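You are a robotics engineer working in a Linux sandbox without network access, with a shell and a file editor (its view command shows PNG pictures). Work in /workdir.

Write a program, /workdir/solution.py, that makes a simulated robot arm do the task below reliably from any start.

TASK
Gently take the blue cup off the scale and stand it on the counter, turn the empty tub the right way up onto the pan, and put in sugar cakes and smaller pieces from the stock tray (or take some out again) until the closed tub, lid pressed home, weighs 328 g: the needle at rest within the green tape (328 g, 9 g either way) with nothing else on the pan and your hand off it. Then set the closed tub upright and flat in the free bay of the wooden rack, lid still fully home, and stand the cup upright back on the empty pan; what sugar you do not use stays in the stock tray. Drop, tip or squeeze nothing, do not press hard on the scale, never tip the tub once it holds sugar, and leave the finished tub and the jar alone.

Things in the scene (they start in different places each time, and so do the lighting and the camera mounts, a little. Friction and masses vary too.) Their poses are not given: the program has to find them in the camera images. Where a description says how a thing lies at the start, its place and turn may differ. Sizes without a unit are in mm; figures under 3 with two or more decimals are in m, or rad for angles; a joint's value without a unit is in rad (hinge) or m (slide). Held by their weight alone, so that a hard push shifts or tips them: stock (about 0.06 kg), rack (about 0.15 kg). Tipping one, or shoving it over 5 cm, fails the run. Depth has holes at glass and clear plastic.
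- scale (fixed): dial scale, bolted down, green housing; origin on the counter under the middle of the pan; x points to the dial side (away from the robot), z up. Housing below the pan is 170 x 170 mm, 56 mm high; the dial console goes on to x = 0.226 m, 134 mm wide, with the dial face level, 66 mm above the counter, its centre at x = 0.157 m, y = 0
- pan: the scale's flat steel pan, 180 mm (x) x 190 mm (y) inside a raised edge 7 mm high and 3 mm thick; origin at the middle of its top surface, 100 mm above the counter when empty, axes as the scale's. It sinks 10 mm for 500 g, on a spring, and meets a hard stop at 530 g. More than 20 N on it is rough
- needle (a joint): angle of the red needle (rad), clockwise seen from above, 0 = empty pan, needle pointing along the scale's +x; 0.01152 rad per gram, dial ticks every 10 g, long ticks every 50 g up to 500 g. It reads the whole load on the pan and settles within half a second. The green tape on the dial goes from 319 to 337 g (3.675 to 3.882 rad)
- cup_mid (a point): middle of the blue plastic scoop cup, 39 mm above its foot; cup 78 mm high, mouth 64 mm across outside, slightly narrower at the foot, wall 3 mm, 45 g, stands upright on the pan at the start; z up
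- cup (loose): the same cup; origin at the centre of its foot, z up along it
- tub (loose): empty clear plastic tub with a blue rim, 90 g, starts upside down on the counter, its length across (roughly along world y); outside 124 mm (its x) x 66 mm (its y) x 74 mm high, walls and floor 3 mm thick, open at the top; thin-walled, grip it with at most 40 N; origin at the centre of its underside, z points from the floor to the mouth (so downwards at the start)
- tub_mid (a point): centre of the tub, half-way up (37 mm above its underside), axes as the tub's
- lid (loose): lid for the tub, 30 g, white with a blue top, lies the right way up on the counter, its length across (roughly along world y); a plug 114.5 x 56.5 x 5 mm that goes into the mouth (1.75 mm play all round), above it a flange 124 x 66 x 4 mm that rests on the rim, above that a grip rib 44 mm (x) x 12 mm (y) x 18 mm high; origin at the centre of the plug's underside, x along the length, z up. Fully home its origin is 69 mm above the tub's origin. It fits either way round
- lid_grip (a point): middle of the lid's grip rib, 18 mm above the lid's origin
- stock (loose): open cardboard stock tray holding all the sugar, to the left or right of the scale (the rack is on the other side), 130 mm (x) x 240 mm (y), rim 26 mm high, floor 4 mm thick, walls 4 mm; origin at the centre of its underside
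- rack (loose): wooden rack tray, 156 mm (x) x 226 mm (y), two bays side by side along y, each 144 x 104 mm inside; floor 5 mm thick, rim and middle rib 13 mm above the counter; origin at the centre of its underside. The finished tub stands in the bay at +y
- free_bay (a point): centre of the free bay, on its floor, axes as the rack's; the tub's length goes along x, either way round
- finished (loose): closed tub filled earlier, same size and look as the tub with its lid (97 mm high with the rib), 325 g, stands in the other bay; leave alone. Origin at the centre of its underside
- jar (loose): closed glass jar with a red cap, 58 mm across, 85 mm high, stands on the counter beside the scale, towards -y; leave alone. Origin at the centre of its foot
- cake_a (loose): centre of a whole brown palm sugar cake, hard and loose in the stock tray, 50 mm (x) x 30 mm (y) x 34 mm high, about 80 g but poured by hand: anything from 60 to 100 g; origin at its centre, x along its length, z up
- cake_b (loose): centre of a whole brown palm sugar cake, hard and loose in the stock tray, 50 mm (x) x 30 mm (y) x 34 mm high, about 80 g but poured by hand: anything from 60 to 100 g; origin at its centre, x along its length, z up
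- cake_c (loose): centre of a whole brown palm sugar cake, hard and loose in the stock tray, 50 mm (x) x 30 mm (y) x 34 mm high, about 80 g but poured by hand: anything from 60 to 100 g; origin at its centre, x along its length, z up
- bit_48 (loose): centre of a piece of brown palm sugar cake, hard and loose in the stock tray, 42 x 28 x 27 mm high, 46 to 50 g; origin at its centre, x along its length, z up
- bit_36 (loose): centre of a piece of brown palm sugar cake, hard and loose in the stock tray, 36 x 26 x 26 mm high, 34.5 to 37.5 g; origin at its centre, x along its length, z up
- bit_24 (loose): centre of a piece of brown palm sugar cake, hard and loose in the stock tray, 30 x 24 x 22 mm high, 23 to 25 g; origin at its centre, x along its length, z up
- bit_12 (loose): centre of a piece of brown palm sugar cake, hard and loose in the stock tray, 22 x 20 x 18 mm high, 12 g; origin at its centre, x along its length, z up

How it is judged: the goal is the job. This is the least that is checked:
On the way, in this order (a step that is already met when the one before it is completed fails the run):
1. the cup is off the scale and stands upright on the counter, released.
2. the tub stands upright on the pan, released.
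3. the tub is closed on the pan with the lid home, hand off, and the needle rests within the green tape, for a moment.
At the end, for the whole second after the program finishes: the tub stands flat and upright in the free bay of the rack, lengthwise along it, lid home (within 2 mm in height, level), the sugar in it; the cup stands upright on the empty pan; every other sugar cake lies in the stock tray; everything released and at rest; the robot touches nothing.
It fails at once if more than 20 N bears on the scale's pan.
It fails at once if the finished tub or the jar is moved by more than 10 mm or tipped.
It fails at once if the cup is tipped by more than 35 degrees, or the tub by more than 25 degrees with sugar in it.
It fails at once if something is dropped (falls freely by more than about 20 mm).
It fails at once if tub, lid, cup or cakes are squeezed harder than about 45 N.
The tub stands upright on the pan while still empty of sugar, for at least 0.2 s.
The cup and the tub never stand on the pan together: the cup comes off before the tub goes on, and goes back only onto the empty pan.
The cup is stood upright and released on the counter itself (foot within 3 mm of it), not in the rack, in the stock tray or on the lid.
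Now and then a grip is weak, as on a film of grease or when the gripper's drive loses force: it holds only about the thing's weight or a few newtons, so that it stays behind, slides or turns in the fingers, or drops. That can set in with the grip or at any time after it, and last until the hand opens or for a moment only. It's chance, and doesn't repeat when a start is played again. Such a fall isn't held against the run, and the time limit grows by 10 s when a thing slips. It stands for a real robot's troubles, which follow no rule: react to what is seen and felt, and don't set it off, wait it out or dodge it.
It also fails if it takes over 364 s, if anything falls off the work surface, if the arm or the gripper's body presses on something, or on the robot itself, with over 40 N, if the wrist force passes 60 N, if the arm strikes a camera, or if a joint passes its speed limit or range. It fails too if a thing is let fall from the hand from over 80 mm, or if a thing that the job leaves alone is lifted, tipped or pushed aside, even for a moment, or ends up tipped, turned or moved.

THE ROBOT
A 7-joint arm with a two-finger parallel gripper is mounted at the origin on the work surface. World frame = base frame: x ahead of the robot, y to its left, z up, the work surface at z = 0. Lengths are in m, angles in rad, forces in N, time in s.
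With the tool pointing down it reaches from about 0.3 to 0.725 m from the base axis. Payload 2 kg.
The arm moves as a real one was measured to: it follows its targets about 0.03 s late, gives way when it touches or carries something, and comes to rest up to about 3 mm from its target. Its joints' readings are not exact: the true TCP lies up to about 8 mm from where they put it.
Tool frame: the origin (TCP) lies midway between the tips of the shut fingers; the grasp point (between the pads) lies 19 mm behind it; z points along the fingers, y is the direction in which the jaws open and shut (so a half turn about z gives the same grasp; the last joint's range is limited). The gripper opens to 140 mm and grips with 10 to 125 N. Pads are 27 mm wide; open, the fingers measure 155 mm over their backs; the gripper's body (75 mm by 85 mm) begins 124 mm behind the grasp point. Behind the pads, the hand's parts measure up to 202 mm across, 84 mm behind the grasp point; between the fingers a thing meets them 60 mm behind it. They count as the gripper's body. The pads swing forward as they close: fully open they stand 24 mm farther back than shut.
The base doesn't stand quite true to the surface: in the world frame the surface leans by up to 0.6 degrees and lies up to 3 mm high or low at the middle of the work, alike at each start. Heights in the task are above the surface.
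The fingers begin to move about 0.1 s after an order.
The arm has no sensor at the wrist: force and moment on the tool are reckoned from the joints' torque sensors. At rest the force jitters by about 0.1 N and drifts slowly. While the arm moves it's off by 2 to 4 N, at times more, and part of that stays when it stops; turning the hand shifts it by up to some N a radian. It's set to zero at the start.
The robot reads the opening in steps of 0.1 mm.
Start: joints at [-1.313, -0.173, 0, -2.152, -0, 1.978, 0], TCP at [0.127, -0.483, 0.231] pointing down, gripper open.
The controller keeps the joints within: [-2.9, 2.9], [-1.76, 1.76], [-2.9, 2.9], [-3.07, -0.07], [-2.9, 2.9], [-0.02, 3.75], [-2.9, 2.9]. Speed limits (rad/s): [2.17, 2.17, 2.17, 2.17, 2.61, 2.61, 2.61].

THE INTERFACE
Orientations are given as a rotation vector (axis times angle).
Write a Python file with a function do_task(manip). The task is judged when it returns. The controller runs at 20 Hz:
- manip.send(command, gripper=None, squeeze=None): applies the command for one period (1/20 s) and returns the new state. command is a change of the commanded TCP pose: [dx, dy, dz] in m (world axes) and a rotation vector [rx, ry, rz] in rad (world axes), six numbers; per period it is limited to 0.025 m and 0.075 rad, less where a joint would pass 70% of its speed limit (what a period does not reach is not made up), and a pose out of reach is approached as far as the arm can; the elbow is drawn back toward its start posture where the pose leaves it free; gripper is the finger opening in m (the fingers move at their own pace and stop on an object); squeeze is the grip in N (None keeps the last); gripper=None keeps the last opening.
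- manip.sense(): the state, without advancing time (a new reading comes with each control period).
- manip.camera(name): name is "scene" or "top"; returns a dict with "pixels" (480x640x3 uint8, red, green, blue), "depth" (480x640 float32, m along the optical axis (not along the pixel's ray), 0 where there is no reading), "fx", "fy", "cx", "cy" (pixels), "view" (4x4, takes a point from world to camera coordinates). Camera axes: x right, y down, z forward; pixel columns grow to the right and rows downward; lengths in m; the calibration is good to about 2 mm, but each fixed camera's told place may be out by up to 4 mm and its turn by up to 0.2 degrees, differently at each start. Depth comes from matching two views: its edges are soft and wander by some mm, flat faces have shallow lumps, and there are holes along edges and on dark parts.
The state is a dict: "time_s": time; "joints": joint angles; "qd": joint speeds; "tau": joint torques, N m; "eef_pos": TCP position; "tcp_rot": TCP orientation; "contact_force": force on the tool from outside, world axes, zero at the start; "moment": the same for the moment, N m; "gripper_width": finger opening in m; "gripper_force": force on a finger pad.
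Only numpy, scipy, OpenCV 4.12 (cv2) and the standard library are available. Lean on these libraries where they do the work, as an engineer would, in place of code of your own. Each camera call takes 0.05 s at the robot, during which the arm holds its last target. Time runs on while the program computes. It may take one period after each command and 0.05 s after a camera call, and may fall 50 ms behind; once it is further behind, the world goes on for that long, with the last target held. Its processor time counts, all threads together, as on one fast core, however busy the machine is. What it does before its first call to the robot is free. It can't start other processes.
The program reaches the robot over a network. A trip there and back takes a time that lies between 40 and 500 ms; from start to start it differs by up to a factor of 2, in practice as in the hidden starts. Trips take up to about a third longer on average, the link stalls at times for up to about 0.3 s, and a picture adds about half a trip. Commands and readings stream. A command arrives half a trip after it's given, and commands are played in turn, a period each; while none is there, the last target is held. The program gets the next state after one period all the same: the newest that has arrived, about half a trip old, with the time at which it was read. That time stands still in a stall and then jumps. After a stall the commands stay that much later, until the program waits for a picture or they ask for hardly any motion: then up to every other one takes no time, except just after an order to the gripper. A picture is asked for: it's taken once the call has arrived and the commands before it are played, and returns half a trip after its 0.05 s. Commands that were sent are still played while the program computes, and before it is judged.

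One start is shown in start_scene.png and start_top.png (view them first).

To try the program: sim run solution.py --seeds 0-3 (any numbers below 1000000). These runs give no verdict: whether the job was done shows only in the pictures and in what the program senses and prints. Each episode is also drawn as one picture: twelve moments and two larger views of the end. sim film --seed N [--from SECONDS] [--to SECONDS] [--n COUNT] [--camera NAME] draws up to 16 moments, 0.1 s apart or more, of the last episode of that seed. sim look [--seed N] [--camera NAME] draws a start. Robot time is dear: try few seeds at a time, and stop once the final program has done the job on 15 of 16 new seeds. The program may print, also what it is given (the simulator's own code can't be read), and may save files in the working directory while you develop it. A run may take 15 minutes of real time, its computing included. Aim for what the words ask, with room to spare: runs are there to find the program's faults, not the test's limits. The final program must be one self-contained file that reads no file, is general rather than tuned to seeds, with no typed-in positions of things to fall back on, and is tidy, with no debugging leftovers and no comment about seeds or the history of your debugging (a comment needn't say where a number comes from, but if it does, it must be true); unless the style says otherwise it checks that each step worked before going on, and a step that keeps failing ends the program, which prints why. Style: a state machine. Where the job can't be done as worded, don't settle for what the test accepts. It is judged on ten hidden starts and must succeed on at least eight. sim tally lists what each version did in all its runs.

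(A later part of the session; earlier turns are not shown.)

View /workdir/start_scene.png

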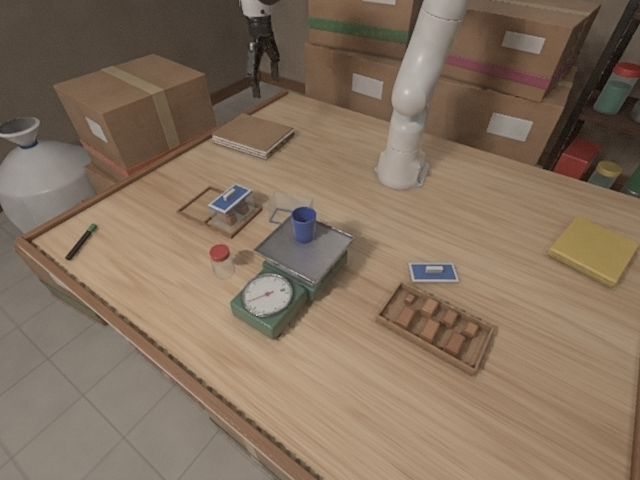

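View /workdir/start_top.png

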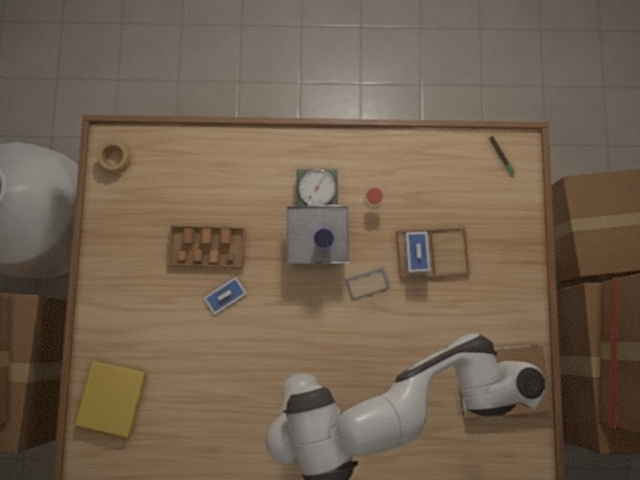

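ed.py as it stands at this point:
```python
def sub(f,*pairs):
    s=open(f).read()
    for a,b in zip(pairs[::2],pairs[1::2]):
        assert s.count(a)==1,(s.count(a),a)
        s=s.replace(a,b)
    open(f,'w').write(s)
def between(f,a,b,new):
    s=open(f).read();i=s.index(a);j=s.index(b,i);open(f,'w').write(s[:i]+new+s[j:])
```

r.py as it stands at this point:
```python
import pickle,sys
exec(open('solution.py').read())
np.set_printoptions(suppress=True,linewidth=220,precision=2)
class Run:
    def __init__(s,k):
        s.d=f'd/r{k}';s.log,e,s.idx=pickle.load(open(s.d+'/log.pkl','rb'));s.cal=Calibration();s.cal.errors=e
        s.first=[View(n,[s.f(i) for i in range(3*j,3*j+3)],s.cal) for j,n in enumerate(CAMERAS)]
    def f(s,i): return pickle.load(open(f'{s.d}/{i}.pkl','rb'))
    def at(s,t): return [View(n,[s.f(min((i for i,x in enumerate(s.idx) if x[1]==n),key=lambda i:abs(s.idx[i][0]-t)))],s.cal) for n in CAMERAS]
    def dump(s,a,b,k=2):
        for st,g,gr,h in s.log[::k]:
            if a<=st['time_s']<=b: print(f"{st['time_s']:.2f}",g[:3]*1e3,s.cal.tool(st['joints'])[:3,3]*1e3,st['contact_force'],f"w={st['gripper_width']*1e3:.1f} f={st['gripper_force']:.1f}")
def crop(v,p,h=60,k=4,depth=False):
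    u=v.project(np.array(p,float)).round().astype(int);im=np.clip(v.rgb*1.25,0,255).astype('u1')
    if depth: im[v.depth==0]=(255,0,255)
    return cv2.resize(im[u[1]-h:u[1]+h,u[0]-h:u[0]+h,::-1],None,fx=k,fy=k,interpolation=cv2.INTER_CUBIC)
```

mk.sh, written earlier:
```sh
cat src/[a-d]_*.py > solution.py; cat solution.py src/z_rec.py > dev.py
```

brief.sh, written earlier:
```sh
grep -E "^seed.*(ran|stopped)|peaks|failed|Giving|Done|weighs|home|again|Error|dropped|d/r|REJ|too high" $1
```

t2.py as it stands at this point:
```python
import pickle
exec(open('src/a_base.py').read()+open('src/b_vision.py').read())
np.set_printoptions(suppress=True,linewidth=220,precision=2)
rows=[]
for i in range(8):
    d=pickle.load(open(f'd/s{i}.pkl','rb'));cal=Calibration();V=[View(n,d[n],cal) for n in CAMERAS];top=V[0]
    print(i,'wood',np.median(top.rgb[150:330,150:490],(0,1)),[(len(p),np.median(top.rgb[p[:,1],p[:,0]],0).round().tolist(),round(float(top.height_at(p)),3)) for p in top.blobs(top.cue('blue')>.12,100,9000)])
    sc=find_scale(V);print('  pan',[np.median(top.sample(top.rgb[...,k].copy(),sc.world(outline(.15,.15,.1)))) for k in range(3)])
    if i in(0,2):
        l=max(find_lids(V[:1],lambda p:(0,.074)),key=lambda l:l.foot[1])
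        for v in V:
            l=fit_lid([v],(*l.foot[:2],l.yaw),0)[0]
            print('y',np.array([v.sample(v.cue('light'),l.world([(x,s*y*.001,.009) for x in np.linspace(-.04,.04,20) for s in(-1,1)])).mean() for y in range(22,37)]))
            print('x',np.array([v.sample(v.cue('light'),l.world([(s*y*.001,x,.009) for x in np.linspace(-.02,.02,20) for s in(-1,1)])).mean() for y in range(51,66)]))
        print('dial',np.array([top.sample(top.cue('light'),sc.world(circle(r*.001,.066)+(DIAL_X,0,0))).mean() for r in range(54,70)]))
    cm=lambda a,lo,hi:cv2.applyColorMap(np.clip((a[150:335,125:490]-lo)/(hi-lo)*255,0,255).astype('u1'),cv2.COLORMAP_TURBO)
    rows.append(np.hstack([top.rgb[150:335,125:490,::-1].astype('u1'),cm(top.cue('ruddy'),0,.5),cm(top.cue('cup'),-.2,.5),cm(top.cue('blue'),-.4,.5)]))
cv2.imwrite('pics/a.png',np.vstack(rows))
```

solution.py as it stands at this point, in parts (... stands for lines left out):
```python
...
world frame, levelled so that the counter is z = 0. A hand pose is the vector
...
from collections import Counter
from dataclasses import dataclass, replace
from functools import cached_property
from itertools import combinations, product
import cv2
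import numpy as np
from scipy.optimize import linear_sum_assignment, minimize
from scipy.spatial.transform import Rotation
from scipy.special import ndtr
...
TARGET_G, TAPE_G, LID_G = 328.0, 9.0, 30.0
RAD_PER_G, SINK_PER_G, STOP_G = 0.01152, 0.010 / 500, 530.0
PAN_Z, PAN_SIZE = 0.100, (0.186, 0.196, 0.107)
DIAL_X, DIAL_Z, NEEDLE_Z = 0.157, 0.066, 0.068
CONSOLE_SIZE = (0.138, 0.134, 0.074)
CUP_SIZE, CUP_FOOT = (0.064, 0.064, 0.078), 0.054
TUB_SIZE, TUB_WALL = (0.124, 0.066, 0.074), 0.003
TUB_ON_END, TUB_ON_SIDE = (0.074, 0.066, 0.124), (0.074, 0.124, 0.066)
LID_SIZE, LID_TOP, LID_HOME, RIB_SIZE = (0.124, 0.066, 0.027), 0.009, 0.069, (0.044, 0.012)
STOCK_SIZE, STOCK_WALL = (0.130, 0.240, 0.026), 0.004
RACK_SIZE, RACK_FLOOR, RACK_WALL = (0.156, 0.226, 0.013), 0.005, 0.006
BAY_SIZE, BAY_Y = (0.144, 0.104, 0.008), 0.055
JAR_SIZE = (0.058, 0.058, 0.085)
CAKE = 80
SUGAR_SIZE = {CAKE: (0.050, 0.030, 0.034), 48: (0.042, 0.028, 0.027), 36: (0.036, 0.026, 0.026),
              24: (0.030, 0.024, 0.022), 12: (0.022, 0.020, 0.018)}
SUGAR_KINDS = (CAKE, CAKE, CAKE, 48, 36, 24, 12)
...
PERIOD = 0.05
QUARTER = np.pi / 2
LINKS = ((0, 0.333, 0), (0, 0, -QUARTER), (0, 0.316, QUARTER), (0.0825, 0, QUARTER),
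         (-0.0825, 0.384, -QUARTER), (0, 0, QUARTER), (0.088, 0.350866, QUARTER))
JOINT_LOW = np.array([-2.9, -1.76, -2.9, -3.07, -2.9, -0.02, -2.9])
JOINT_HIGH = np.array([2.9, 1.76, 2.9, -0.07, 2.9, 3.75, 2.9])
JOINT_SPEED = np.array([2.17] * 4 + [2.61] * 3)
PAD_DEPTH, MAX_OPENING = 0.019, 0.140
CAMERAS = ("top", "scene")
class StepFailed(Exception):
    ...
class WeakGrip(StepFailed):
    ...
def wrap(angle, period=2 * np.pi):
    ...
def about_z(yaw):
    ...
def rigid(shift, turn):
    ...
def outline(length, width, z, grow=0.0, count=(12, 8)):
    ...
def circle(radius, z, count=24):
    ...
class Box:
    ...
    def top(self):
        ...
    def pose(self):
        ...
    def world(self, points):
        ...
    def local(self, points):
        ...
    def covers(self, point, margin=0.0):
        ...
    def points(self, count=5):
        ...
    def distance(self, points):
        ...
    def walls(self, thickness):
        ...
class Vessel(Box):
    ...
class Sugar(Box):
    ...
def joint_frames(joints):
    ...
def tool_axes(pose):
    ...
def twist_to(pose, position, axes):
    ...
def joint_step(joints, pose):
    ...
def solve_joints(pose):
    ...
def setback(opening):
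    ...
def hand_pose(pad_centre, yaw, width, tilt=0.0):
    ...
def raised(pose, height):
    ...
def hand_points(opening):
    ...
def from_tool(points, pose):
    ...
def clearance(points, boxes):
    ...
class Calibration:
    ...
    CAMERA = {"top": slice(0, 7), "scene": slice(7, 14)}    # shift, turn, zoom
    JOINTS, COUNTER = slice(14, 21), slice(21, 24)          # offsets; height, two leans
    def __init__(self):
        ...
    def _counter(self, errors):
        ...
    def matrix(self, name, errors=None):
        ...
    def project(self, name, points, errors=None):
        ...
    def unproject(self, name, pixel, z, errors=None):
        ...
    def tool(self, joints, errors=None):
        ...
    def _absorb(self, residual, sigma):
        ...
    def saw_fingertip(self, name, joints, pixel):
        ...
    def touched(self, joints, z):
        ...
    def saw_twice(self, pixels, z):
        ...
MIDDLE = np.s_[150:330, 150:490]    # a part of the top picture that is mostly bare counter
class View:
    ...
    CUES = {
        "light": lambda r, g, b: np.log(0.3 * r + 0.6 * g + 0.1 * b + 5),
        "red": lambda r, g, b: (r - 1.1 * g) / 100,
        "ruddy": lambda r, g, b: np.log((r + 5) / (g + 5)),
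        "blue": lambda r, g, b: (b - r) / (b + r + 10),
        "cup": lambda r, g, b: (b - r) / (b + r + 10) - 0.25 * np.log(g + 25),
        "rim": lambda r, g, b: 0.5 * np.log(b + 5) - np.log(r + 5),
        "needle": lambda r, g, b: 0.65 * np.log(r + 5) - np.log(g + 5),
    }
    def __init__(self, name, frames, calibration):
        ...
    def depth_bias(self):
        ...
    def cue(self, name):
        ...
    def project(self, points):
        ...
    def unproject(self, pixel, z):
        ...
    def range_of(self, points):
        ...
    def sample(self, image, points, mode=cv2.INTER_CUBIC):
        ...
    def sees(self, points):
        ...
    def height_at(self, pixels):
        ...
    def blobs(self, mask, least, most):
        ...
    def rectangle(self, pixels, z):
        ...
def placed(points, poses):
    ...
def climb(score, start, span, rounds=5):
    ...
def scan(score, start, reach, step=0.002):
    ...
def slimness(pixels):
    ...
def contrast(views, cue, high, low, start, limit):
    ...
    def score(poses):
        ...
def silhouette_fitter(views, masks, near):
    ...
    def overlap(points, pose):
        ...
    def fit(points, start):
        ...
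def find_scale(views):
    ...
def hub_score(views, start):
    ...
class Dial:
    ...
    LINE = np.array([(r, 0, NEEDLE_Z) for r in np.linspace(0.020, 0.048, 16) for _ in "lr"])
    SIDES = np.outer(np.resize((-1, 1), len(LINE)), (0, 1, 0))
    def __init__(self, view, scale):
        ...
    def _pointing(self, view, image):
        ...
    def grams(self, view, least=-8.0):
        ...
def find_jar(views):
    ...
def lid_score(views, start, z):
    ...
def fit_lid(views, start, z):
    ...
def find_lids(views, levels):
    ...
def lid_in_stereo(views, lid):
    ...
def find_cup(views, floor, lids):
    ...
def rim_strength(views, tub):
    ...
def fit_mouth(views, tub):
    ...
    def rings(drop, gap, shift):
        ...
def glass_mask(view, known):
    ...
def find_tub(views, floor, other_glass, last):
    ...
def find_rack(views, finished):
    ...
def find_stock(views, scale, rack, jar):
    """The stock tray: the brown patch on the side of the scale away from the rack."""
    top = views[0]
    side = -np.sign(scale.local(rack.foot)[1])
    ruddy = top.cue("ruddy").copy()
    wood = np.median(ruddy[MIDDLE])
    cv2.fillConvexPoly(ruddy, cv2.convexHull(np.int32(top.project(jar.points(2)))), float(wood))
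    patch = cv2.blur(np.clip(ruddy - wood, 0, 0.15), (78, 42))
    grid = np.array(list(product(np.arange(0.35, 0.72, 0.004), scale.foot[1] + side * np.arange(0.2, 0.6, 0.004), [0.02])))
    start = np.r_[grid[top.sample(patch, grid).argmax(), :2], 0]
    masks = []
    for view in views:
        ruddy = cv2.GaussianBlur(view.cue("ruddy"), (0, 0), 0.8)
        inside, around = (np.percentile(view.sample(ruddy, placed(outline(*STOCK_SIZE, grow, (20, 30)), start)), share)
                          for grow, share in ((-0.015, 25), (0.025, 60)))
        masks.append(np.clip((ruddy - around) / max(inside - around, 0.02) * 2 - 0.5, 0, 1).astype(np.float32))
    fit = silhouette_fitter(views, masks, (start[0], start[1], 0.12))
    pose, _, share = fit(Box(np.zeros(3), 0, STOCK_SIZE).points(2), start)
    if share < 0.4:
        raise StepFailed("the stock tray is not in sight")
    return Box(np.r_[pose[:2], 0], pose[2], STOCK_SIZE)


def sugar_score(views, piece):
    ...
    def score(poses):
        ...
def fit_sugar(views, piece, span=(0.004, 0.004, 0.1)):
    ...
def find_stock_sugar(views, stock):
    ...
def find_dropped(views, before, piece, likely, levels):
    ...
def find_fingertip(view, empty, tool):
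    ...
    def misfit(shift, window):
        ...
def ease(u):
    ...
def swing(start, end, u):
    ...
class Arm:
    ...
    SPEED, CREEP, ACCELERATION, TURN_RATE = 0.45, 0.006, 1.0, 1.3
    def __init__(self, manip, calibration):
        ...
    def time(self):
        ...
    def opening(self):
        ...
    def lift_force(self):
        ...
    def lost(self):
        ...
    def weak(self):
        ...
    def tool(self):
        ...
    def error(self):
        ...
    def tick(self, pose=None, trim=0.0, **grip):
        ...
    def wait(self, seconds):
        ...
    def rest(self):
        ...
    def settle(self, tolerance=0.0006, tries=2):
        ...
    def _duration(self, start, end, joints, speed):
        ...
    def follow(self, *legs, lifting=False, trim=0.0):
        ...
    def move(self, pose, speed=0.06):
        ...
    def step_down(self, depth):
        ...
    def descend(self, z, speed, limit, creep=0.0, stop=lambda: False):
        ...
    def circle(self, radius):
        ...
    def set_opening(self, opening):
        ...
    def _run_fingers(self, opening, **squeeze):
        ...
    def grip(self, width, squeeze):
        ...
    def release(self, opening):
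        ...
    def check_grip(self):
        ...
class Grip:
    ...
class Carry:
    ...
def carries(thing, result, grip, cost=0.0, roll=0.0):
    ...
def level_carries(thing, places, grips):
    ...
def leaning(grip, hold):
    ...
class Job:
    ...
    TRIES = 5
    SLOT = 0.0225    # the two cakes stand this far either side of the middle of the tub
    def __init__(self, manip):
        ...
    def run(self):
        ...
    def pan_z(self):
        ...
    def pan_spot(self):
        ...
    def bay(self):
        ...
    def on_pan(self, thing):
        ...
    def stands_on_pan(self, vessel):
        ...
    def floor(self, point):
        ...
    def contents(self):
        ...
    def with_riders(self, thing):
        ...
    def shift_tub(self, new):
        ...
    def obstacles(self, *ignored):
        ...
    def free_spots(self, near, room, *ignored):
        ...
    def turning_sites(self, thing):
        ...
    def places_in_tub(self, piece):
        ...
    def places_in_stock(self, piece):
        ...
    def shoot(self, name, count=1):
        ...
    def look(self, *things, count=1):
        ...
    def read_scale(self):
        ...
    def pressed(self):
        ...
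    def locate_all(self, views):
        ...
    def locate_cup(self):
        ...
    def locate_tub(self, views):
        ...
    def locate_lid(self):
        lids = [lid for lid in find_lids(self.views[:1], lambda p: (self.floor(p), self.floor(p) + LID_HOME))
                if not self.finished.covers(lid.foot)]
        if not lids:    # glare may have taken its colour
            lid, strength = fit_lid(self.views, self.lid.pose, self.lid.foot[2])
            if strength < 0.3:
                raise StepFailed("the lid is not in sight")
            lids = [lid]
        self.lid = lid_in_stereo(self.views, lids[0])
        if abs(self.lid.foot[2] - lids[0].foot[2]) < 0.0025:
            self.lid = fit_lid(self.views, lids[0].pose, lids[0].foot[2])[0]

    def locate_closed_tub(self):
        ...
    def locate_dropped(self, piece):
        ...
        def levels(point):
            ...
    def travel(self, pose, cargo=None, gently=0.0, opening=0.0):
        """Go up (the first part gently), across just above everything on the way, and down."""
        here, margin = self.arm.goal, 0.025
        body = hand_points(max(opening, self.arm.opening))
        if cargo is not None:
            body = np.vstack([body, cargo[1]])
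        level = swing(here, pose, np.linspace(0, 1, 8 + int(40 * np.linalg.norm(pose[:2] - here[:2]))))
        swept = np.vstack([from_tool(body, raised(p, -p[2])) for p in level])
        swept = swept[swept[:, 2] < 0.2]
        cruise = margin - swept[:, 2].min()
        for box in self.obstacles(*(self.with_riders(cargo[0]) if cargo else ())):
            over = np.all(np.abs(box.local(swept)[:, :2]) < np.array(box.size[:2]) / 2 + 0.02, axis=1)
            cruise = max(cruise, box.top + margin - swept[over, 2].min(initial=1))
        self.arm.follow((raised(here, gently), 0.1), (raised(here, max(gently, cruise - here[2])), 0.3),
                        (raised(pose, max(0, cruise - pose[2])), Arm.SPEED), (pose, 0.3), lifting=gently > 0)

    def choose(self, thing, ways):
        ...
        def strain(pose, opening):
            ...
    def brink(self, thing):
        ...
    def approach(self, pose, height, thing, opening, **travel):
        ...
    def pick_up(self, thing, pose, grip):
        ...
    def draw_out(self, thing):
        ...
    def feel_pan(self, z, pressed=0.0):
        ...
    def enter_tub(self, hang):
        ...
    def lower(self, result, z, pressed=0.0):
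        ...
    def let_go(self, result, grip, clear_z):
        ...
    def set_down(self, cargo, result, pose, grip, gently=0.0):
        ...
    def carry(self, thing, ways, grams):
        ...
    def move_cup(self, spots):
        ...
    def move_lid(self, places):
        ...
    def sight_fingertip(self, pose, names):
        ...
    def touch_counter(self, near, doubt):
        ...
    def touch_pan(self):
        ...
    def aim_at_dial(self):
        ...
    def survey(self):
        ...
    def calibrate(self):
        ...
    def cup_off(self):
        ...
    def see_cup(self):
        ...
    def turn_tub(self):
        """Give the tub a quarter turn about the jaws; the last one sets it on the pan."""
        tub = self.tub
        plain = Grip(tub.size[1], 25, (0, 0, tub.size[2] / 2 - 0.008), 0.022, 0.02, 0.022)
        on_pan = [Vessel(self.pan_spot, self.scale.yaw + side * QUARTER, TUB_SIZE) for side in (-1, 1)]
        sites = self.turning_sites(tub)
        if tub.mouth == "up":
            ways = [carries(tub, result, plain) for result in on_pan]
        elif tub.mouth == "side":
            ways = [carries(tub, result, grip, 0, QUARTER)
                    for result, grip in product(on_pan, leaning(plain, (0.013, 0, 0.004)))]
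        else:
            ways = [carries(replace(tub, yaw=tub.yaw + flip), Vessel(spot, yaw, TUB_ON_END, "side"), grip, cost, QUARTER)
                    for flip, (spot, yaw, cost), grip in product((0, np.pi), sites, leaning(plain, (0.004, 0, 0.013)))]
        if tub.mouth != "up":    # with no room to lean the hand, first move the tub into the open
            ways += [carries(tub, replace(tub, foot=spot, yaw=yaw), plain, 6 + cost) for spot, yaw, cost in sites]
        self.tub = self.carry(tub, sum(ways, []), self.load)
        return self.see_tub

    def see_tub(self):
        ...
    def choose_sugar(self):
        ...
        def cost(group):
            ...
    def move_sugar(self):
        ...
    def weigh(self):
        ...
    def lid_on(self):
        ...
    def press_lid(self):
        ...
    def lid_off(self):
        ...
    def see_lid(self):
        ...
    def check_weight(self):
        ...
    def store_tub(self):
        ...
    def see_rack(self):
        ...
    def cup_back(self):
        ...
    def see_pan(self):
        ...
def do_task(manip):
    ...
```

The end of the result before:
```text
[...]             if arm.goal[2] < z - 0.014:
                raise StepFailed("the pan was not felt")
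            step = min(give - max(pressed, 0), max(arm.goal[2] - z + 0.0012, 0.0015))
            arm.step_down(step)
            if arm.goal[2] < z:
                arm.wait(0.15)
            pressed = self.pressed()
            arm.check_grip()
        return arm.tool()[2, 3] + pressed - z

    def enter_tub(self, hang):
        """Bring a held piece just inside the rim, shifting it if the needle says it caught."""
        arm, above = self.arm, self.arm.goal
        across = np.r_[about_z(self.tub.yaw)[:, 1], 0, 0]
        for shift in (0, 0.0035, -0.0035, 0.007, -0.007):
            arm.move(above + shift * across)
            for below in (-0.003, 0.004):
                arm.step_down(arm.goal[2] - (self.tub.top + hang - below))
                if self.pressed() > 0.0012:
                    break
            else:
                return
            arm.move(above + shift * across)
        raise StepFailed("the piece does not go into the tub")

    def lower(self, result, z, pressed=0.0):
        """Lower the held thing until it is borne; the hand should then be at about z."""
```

```bash
cd /workdir; python3 - <<'E'
from ed import *
sub('src/d_job.py','lids[0].foot[2]) < 0.0025','lids[0].foot[2]) < 0.0032',
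'''        """Go up (the first part gently), across just above everything on the way, and down."""''','''        """Go up (the first part gently), across just above everything on the way, and down.

        `cargo` is the thing in the hand and its outline in the tool frame.
        """''',
'''            ways = [carries(replace(tub, yaw=tub.yaw + flip), Vessel(spot, yaw, TUB_ON_END, "side"), grip, cost, QUARTER)
                    for flip, (spot, yaw, cost), grip in product((0, np.pi), sites, leaning(plain, (0.004, 0, 0.013)))]
''','''            starts = (tub, replace(tub, yaw=tub.yaw + np.pi))
            ways = [carries(start, Vessel(spot, yaw, TUB_ON_END, "side"), grip, cost, QUARTER)
                    for start, (spot, yaw, cost), grip in product(starts, sites, leaning(plain, (0.004, 0, 0.013)))]
''')
sub('src/b_vision.py','''    grid = np.array(list(product(np.arange(0.35, 0.72, 0.004), scale.foot[1] + side * np.arange(0.2, 0.6, 0.004), [0.02])))
''','''    beside = scale.foot[1] + side * np.arange(0.2, 0.6, 0.004)
    grid = np.array(list(product(np.arange(0.35, 0.72, 0.004), beside, [0.02])))
''')
E
sh mk.sh; awk 'length>120{print FILENAME":"FNR}' solution.py; wc -l solution.py; python3 - <<'E'
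import re,collections
s=open('/workdir/solution.py').read();c=collections.Counter(re.findall(r'\w+',s))
print([n for n in set(re.findall(r'def (\w+)',s)+re.findall(r'\b[A-Z_]{3,}\b',s)) if c[n]==1])
E
sim run solution.py --seeds 100-107 > f1.txt; sh brief.sh f1.txt; grep drawn f1.txt
```

```text
1705 solution.py
['MORPH_OPEN', 'INTER_LINEAR', 'INPAINT_TELEA', 'do_task', 'INTER_CUBIC']
seed 100: ran (256.13 s, 1.18 s of it while the program computed)
  peaks (forces smoothed over 0.04 s; joint_speed as a share of its limit): {'wrist_N': 14.16, 'joint_speed': 0.6}
     99.9 s  turn_tub failed: the grip went weak
             the open tub weighs 90.3 g
             the open tub weighs 180.6 g
             the open tub weighs 260.0 g
             the open tub weighs 296.5 g
             the lid is -0.2 mm from home
             the closed tub weighs 327.2 g
    Done.
seed 101: ran (70.9 s, 0.99 s of it while the program computed)
  peaks (forces smoothed over 0.04 s; joint_speed as a share of its limit): {'wrist_N': 7.5, 'joint_speed': 0.58}
     66.2 s  see_cup failed: the needle is not in sight
     67.0 s  see_cup failed: the needle is not in sight
     67.8 s  see_cup failed: the needle is not in sight
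     68.7 s  see_cup failed: the needle is not in sight
    Giving up: see_cup failed 5 times, last because the needle is not in sight.
seed 102: ran (270.72 s, 1.51 s of it while the program computed)
  peaks (forces smoothed over 0.04 s; joint_speed as a share of its limit): {'wrist_N': 8.41, 'joint_speed': 0.57}
     91.4 s  see_tub failed: the needle is not in sight
     94.7 s  see_tub failed: the needle is not in sight
             the open tub weighs 90.2 g
             the open tub weighs 157.6 g
             the open tub weighs 220.6 g
             the open tub weighs 270.0 g
    186.3 s  move_sugar failed: the hand cannot get at it
             the open tub weighs 270.1 g
    188.5 s  move_sugar failed: the hand cannot get at it
             the open tub weighs 269.8 g
    189.5 s  move_sugar failed: the hand cannot get at it
             the open tub weighs 270.6 g
    202.2 s  move_sugar failed: the grip went weak
             the open tub weighs 269.8 g
             the open tub weighs 304.5 g
             the lid is -0.2 mm from home
             the closed tub weighs 334.2 g
    265.3 s  see_rack failed: the needle is not in sight
    266.6 s  see_rack failed: the needle is not in sight
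    267.5 s  see_rack failed: the needle is not in sight
    268.4 s  see_rack failed: the needle is not in sight
    Giving up: see_rack failed 5 times, last because the needle is not in sight.
seed 103: ran (273.12 s, 1.32 s of it while the program computed)
  peaks (forces smoothed over 0.04 s; joint_speed as a share of its limit): {'wrist_N': 25.87, 'joint_speed': 0.75}
             the open tub weighs 90.0 g
             the open tub weighs 157.9 g
             the open tub weighs 237.6 g
             the open tub weighs 286.3 g
             the open tub weighs 298.3 g
             the lid is -0.0 mm from home
             the closed tub weighs 328.6 g
             the lid stands too high: the tub is not flat in the bay, or not shut
    238.7 s  store_tub failed: the fingers met something on the way down
             the lid stands too high: the tub is not flat in the bay, or not shut
    246.9 s  store_tub failed: the fingers met something on the way down
             the lid stands too high: the tub is not flat in the bay, or not shut
    255.1 s  store_tub failed: the fingers met something on the way down
             the lid stands too high: the tub is not flat in the bay, or not shut
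    263.3 s  store_tub failed: the fingers met something on the way down
             the lid stands too high: the tub is not flat in the bay, or not shut
    Giving up: store_tub failed 5 times, last because the fingers met something on the way down.
seed 104: ran (265.36 s, 1.46 s of it while the program computed)
  peaks (forces smoothed over 0.04 s; joint_speed as a share of its limit): {'wrist_N': 8.69, 'joint_speed': 0.71}
     53.3 s  the grip is weak; gripping again
             the open tub weighs 90.5 g
             the open tub weighs 160.9 g
             the open tub weighs 237.1 g
             the open tub weighs 286.3 g
             the open tub weighs 298.5 g
    202.0 s  lid_on failed: the grip went weak
             the open tub weighs 298.2 g
             the lid is -0.2 mm from home
             the closed tub weighs 329.2 g
    Done.
seed 105: ran (259.67 s, 1.57 s of it while the program computed)
  peaks (forces smoothed over 0.04 s; joint_speed as a share of its limit): {'wrist_N': 9.66, 'joint_speed': 0.54}
             the open tub weighs 90.3 g
    128.7 s  move_sugar failed: the grip went weak
             the open tub weighs 90.2 g
             the open tub weighs 153.2 g
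             the open tub weighs 247.8 g
             the open tub weighs 297.8 g
             the lid is -0.1 mm from home
             the closed tub weighs 328.8 g
    Done.
seed 106: ran (246.43 s, 1.59 s of it while the program computed)
  peaks (forces smoothed over 0.04 s; joint_speed as a share of its limit): {'wrist_N': 11.3, 'joint_speed': 0.56}
             the open tub weighs 90.9 g
             the open tub weighs 177.8 g
             the open tub weighs 246.6 g
             the open tub weighs 293.9 g
             the lid is +0.0 mm from home
             the closed tub weighs 324.6 g
    210.5 s  the grip is weak; gripping again
    Done.
seed 107: ran (344.34 s, 1.64 s of it while the program computed)
  peaks (forces smoothed over 0.04 s; joint_speed as a share of its limit): {'wrist_N': 11.27, 'joint_speed': 0.69}
     55.4 s  the grip is weak; gripping again
    106.9 s  turn_tub failed: the grip went weak
             the open tub weighs 90.4 g
             the open tub weighs 175.0 g
             the open tub weighs 243.5 g
             the open tub weighs 291.3 g
             the open tub weighs 303.6 g
             the lid is +2.7 mm from home
             the open tub weighs 302.6 g
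             the lid is -0.1 mm from home
             the closed tub weighs 333.6 g
    Done.
seed 100 drawn, picture: /workdir/pics/film_86_100.png
seed 101 drawn, picture: /workdir/pics/film_86_101.png
seed 102 drawn, picture: /workdir/pics/film_86_102.png
seed 103 drawn, picture: /workdir/pics/film_86_103.png
seed 104 drawn, picture: /workdir/pics/film_86_104.png
seed 105 drawn, picture: /workdir/pics/film_86_105.png
seed 106 drawn, picture: /workdir/pics/film_86_106.png
seed 107 drawn, picture: /workdir/pics/film_86_107.png
```

View /workdir/pics/film_86_103.png

```bash
cd /workdir; sim film --seed 107 --from 232 --to 252 --n 12; grep -A60 "^seed 107: " f1.txt | grep -E "lid|home"; sim run dev.py --seeds 101,102,103,107 > o1.txt; sh brief.sh o1.txt; grep -E "\(12,|^seed.*ran" o1.txt; grep -A12 -E "s  (lid_on|store_tub)$" o1.txt | grep -v read_scale | head -120
```

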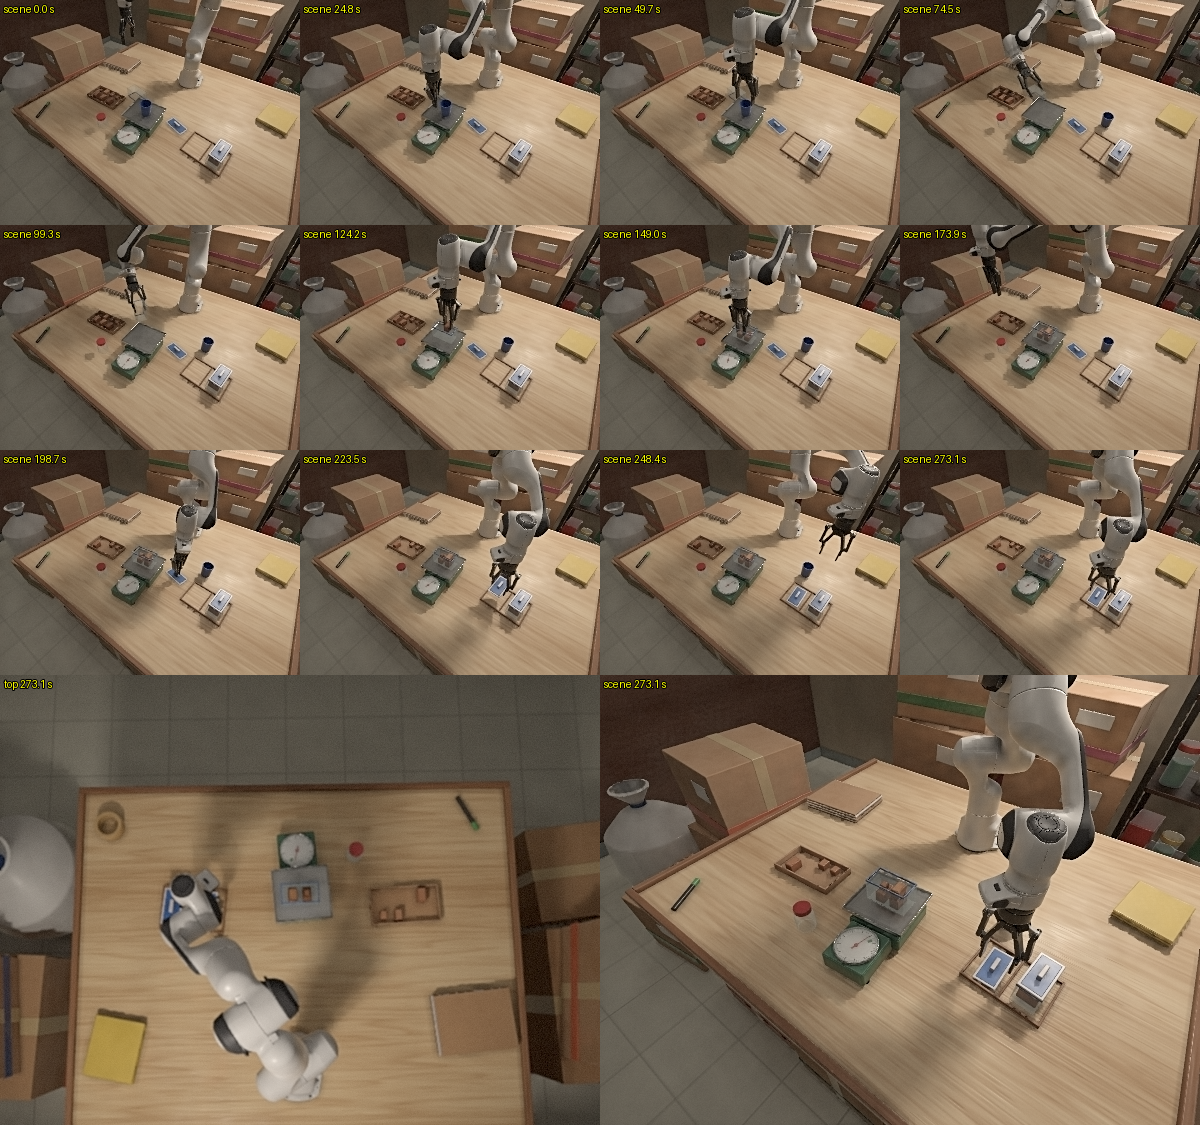

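```text
picture: /workdir/pics/part_2_107.png
    234.8 s  lid_on
    251.7 s  press_lid
             the lid is +2.7 mm from home
    258.5 s  lid_off
    272.4 s  see_lid
    275.0 s  lid_on
    295.4 s  press_lid
             the lid is -0.1 mm from home
seed 101: ran (70.9 s, 0.99 s of it while the program computed)
  peaks (forces smoothed over 0.04 s; joint_speed as a share of its limit): {'wrist_N': 7.5, 'joint_speed': 0.58}
     66.2 s  see_cup failed: the needle is not in sight
     67.0 s  see_cup failed: the needle is not in sight
     67.8 s  see_cup failed: the needle is not in sight
     68.7 s  see_cup failed: the needle is not in sight
    Giving up: see_cup failed 5 times, last because the needle is not in sight.
    d/r48867
seed 102: ran (74.7 s, 0.98 s of it while the program computed)
  peaks (forces smoothed over 0.04 s; joint_speed as a share of its limit): {'wrist_N': 8.48, 'joint_speed': 0.58}
     69.2 s  see_cup failed: the needle is not in sight
     70.6 s  see_cup failed: the needle is not in sight
     71.4 s  see_cup failed: the needle is not in sight
     72.3 s  see_cup failed: the needle is not in sight
    Giving up: see_cup failed 5 times, last because the needle is not in sight.
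    d/r23764
seed 103: ran (270.42 s, 2.35 s of it while the program computed)
  peaks (forces smoothed over 0.04 s; joint_speed as a share of its limit): {'wrist_N': 13.24, 'joint_speed': 0.55}
     79.7 s  turn_tub failed: the grip went weak
             the open tub weighs 90.1 g
             the open tub weighs 158.0 g
             the open tub weighs 237.6 g
             the open tub weighs 285.2 g
             the open tub weighs 298.8 g
             the lid is -0.1 mm from home
             the closed tub weighs 328.9 g
    Done.
    d/r37671
seed 107: ran (282.15 s, 2.16 s of it while the program computed)
  peaks (forces smoothed over 0.04 s; joint_speed as a share of its limit): {'wrist_N': 10.93, 'joint_speed': 0.69}
             the open tub weighs 90.4 g
             the open tub weighs 174.9 g
             the open tub weighs 243.5 g
             the open tub weighs 291.2 g
             the open tub weighs 302.9 g
             the lid is -0.1 mm from home
             the closed tub weighs 333.2 g
    Done.
    d/r226561
seed 101: ran (70.9 s, 0.99 s of it while the program computed)
            [-0.1  4.7 -0.6 -4.  -3.5 -0.2  0.  -2.5  0.1 -8.6] [(12, -41, -81), (24, -40, 74), (36, -36, 23), (48, -35, -30), (80, 26, -65), (80, 28, -4), (80, 28, 55)]
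seed 102: ran (74.7 s, 0.98 s of it while the program computed)
            [-0.6  5.   0.1 -4.9 -2.4 -1.6  0.  -3.1 -0.2 -8.3] [(12, -51, 105), (24, -40, 72), (36, -35, 20), (48, -33, -31), (80, 29, -62), (80, 29, -3), (80, 27, 57)]
seed 103: ran (270.42 s, 2.35 s of it while the program computed)
            [-2.4  5.3  0.1 -5.5 -3.1 -0.8  0.  -3.6 -0.4 -7.1] [(12, -37, -76), (24, -34, 79), (36, -36, 26), (48, -35, -24), (80, 24, -57), (80, 26, -1), (80, 26, 61)]
seed 107: ran (282.15 s, 2.16 s of it while the program computed)
            [-1.7  4.7 -1.4 -7.4 -6.1  0.6  0.  -3.9 -0.  -6.4] [(12, -39, -80), (24, -38, 75), (36, -38, 23), (48, -39, -27), (80, 30, -61), (80, 30, -1), (80, 27, 58)]
    211.0 s  lid_on
          . choose spin=0.0 tilt=0.00 in=0.016 yaw 1.29>1.65 to [526.2 -22.5 163. ]
          . grip t=217.9 w=10.9 f=20.0 err=[-0.7 -0.1 -0.2]
          . feel_pan 0.2 exy=[ 0.5 -0.1]
          . lower dz=-1.1 goal=-1.2 exy=[ 0.5 -0.1]
    226.9 s  press_lid
          . feel_pan 0.9 exy=[ 0.3 -0. ]
             the lid is -0.1 mm from home
    230.5 s  check_weight
          . locate_lid [525.3 -23.1 162.4] moved [-0.8 -0.6 -0.6] -0.003 
          . shift_tub [525.3 -23.1  93.4] moved [-0.8 -0.6 -0.6] -0.003 up
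             the closed tub weighs 328.9 g
    233.4 s  store_tub
          . choose spin=0.0 tilt=0.00 in=0.022 yaw 1.65>-0.08 to [499.3 306.2   5. ]
          . grip t=238.7 w=65.4 f=27.2 err=[-0.4 -0.2 -0.1]
          . lower dz=0.6 goal=0.3 exy=[ 0.2 -0.1]
          . shift_tub [499.3 306.2   5. ] moved [-26.  329.4 -88.4] 1.409 up
    248.9 s  see_rack
          . locate_lid [499.5 306.   74. ] moved [ 0.2 -0.3  0. ] 0.007 
          . shift_tub [499.5 306.    5. ] moved [ 0.2 -0.3  0. ] 0.007 up
          . locate_cup [319.3 280.2   0. ] moved [ 0. -0.  0.] 0.0 up
    251.7 s  cup_back
          . choose spin=0.0 tilt=0.00 in=0.028 yaw 0.00>0.00 to [525.4 -21.8 100. ]
          . grip t=257.6 w=61.4 f=20.2 err=[ 0.1 -0.2 -0.6]
--
    212.2 s  lid_on
          . choose spin=0.0 tilt=0.00 in=0.016 yaw -1.61>-1.52 to [ 515.  -116.4  162.9]
          . grip t=220.5 w=10.8 f=19.9 err=[-0.4  0.3 -0.2]
          . feel_pan 4.7 exy=[ 0.5 -0.4]
          . feel_pan 0.5 exy=[ 0.1 -0.2]
          . lower dz=-0.1 goal=-0.2 exy=[ 0.1 -0.2]
    234.5 s  press_lid
          . feel_pan 0.9 exy=[ 0.3 -0.1]
             the lid is -0.1 mm from home
    238.7 s  check_weight
          . locate_lid [ 514.6 -114.5  162.3] moved [-0.4  2.  -0.6] -0.007 
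          . shift_tub [ 514.6 -114.5   93.3] moved [-0.4  2.  -0.6] -0.007 up
--
    242.1 s  store_tub
          . choose spin=0.0 tilt=0.00 in=0.022 yaw -1.53>0.10 to [ 484.4 -528.4    5. ]
          . grip t=247.5 w=65.4 f=27.1 err=[-0.1 -0.1  0. ]
          . lower dz=0.9 goal=0.6 exy=[-0.  -0.1]
          . shift_tub [ 484.4 -528.4    5. ] moved [ -30.3 -413.9  -88.3] -1.517 up
    257.5 s  see_rack
          . locate_lid [ 484.7 -528.9   74. ] moved [ 0.3 -0.5  0. ] 0.005 
          . shift_tub [ 484.7 -528.9    5. ] moved [ 0.3 -0.5  0. ] 0.005 up
          . locate_cup [ 260.4 -365.6    0. ] moved [-0.3 -0.4  0. ] 0.0 up
    261.3 s  cup_back
          . choose spin=0.0 tilt=0.00 in=0.028 yaw 0.00>0.00 to [ 514.7 -116.6  100. ]
          . grip t=267.7 w=61.4 f=20.2 err=[-0.  -0.1 -0.5]
```

```bash
cd /workdir; python3 - <<'E'
from r import *
rows=[]
for k,t in((48867,66),(23764,69)):
    R=Run(k);sc=find_scale(R.first);V=R.at(t);row=[]
    for v,v0 in zip(V,R.first):
        d=Dial(v0,sc);im=v.cue('needle')-d.blank
        poses=d.hub+np.outer(np.linspace(0,6.283,600),(0,0,1));r=np.tanh((v.sample(im,placed(d.LINE,poses))-v.sample(im,placed(d.LINE+.006*d.SIDES,poses)))/.15).mean(1)
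        print(v.name,r.max(),r[abs(wrap(poses[:,2]-poses[r.argmax(),2]))>.3].max(),wrap(sc.yaw-poses[r.argmax(),2])/RAD_PER_G)
        P=sc.world(np.array([[(DIAL_X-x,-y,NEEDLE_Z) for y in np.linspace(-.075,.075,300)] for x in np.linspace(-.075,.075,300)]))
        row.append(np.dstack([v.sample(v.rgb[...,c].copy(),P) for c in(2,1,0)]).clip(0,255).astype('u1'))
        row.append(cv2.applyColorMap(np.clip((v.sample(im,P)+.05)*900,0,255).astype('u1'),cv2.COLORMAP_TURBO))
    rows.append(np.hstack(row))
rows.append(np.hstack([crop(v,find_stock(R.first,sc,Box(max(find_lids(R.first,lambda p:(0,.074)),key=lambda l:l.top).foot,0,RACK_SIZE),find_jar(R.first)).foot,60,5)[100:500] for v in R.first]))
R=Run(226561);V=R.at(212);rows.append(np.hstack([crop(v,(.515,-.115,.16),40,7.5)[100:500] for v in V]))
cv2.imwrite('pics/a.png',np.vstack(rows))
# rim cues against the lid once it is on
import glob,os
for d in glob.glob('d/r*'):
    R=Run(d[3:]);T=[t for t,n in R.idx if n=='top'];dbl=[i for i in range(3,len(T)-1) if T[i+1]-T[i]<.55 and T[i]>150]
    if not dbl: continue
    sc=find_scale(R.first);st=np.r_[sc.world((-.01,0,0))[:2],sc.yaw+QUARTER];lid,s=fit_lid(R.at(T[dbl[0]]+.5),st,.1624)
    if s<.3: continue
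    V=R.at(T[dbl[0]-1]+.2);st=lid.pose;o=[]
    for v,cue,sh,dz,w,lim in((V[0],'blue',0,.003,.007,.1),(V[1],'rim',.0015,.003,.005,.4)):
        on,a,b=[outline(.121,.063,.094+.074-dz,g,(48,24))+(sh,-sh,0) for g in(0,-w,w)]
        p,s=climb(contrast([v],cue,np.vstack([on,on]),np.vstack([a,b]),st,lim),st,(.003,.003,.03));o+=[((p-st)*1e3).round(1),round(s,2)]
    print(d,*o,((fit_mouth(V,Vessel(np.r_[st[:2],.094],st[2],TUB_SIZE)).pose-st)*1e3).round(1))
E
```

View /workdir/pics/a.png

```text
top 0.040721994 0.032864615 -152.78799989276104
scene 0.4381876 0.044516888 0.17875024635973574
top 0.06701709 0.058911957 -2.1673384903190938
scene 0.5181076 0.07889545 0.5642106193079939
d/r371574 [ 0.  -0.2  1.3] 0.26 [ 1.4  0.1 -1.8] 0.36 [0.8 0.  1.5]
d/r65209 [ 0.  -0.7  0.7] 0.38 [ 1.4 -0.8  1.4] 0.41 [ 1.  -0.8  3.3]
d/r274341 [-1.6 -0.7 -6.1] 0.31 [0.9 1.2 2.3] 0.33 [0.1 0.6 0. ]
d/r58961 [ 0.  -0.9 -1.4] 0.34 [ 2.5 -0.4  5. ] 0.29 [ 1.3 -0.5 -0.6]
d/r17092 [-0.7 -0.1  7.4] 0.32 [ 0.4  0.  -6.1] 0.39 [ 0.2 -0.  -6.1]
d/r102077 [ 0.4  0.5 -2. ] 0.33 [1.5 0.6 8.9] 0.44 [1.3 0.5 7.3]
d/r224162 [ 0.9  0.1 -1.7] 0.38 [ 2.4  0.4 -3.7] 0.44 [ 1.9  0.2 -1.2]
d/r226561 [-1.  -1.9 11. ] 0.28 [ 0.9 -2.   7.8] 0.51 [ 0.4 -2.   7.2]
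d/r70814 [-0.4 -0.9 -7. ] 0.31 [1.6 0.3 3.7] 0.37 [ 0.8 -0.1  0.6]
d/r5280 [-0.2 -0.5  7.5] 0.34 [ 1.7  0.8 10.4] 0.32 [0.8 0.  7.7]
d/r130857 [-1.1 -0.2  9.3] 0.37 [1.3 0.4 1.2] 0.35 [ 0.4  0.2 -1.8]
d/r66086 [-0.4 -1.9 21.1] 0.31 [ 2.3 -1.1  0.1] 0.36 [ 1.4 -1.3  5.1]
d/r114375 [-1.4 -0.4 -1.5] 0.36 [0.4 0.7 1.9] 0.49 [0.  0.5 1.6]
d/r57143 [-0.4 -0.4  2.3] 0.23 [ 1.1  0.1 -2.7] 0.31 [ 0.6  0.  -2.7]
d/r37671 [-1.4 -0.1 27.2] 0.23 [1.3 0.7 0.3] 0.43 [ 0.7  0.6 -2.2]
d/r69313 [ 0.3 -2.4 -3.3] 0.15 [1.  0.6 3. ] 0.32 [0.7 0.4 3.4]
```

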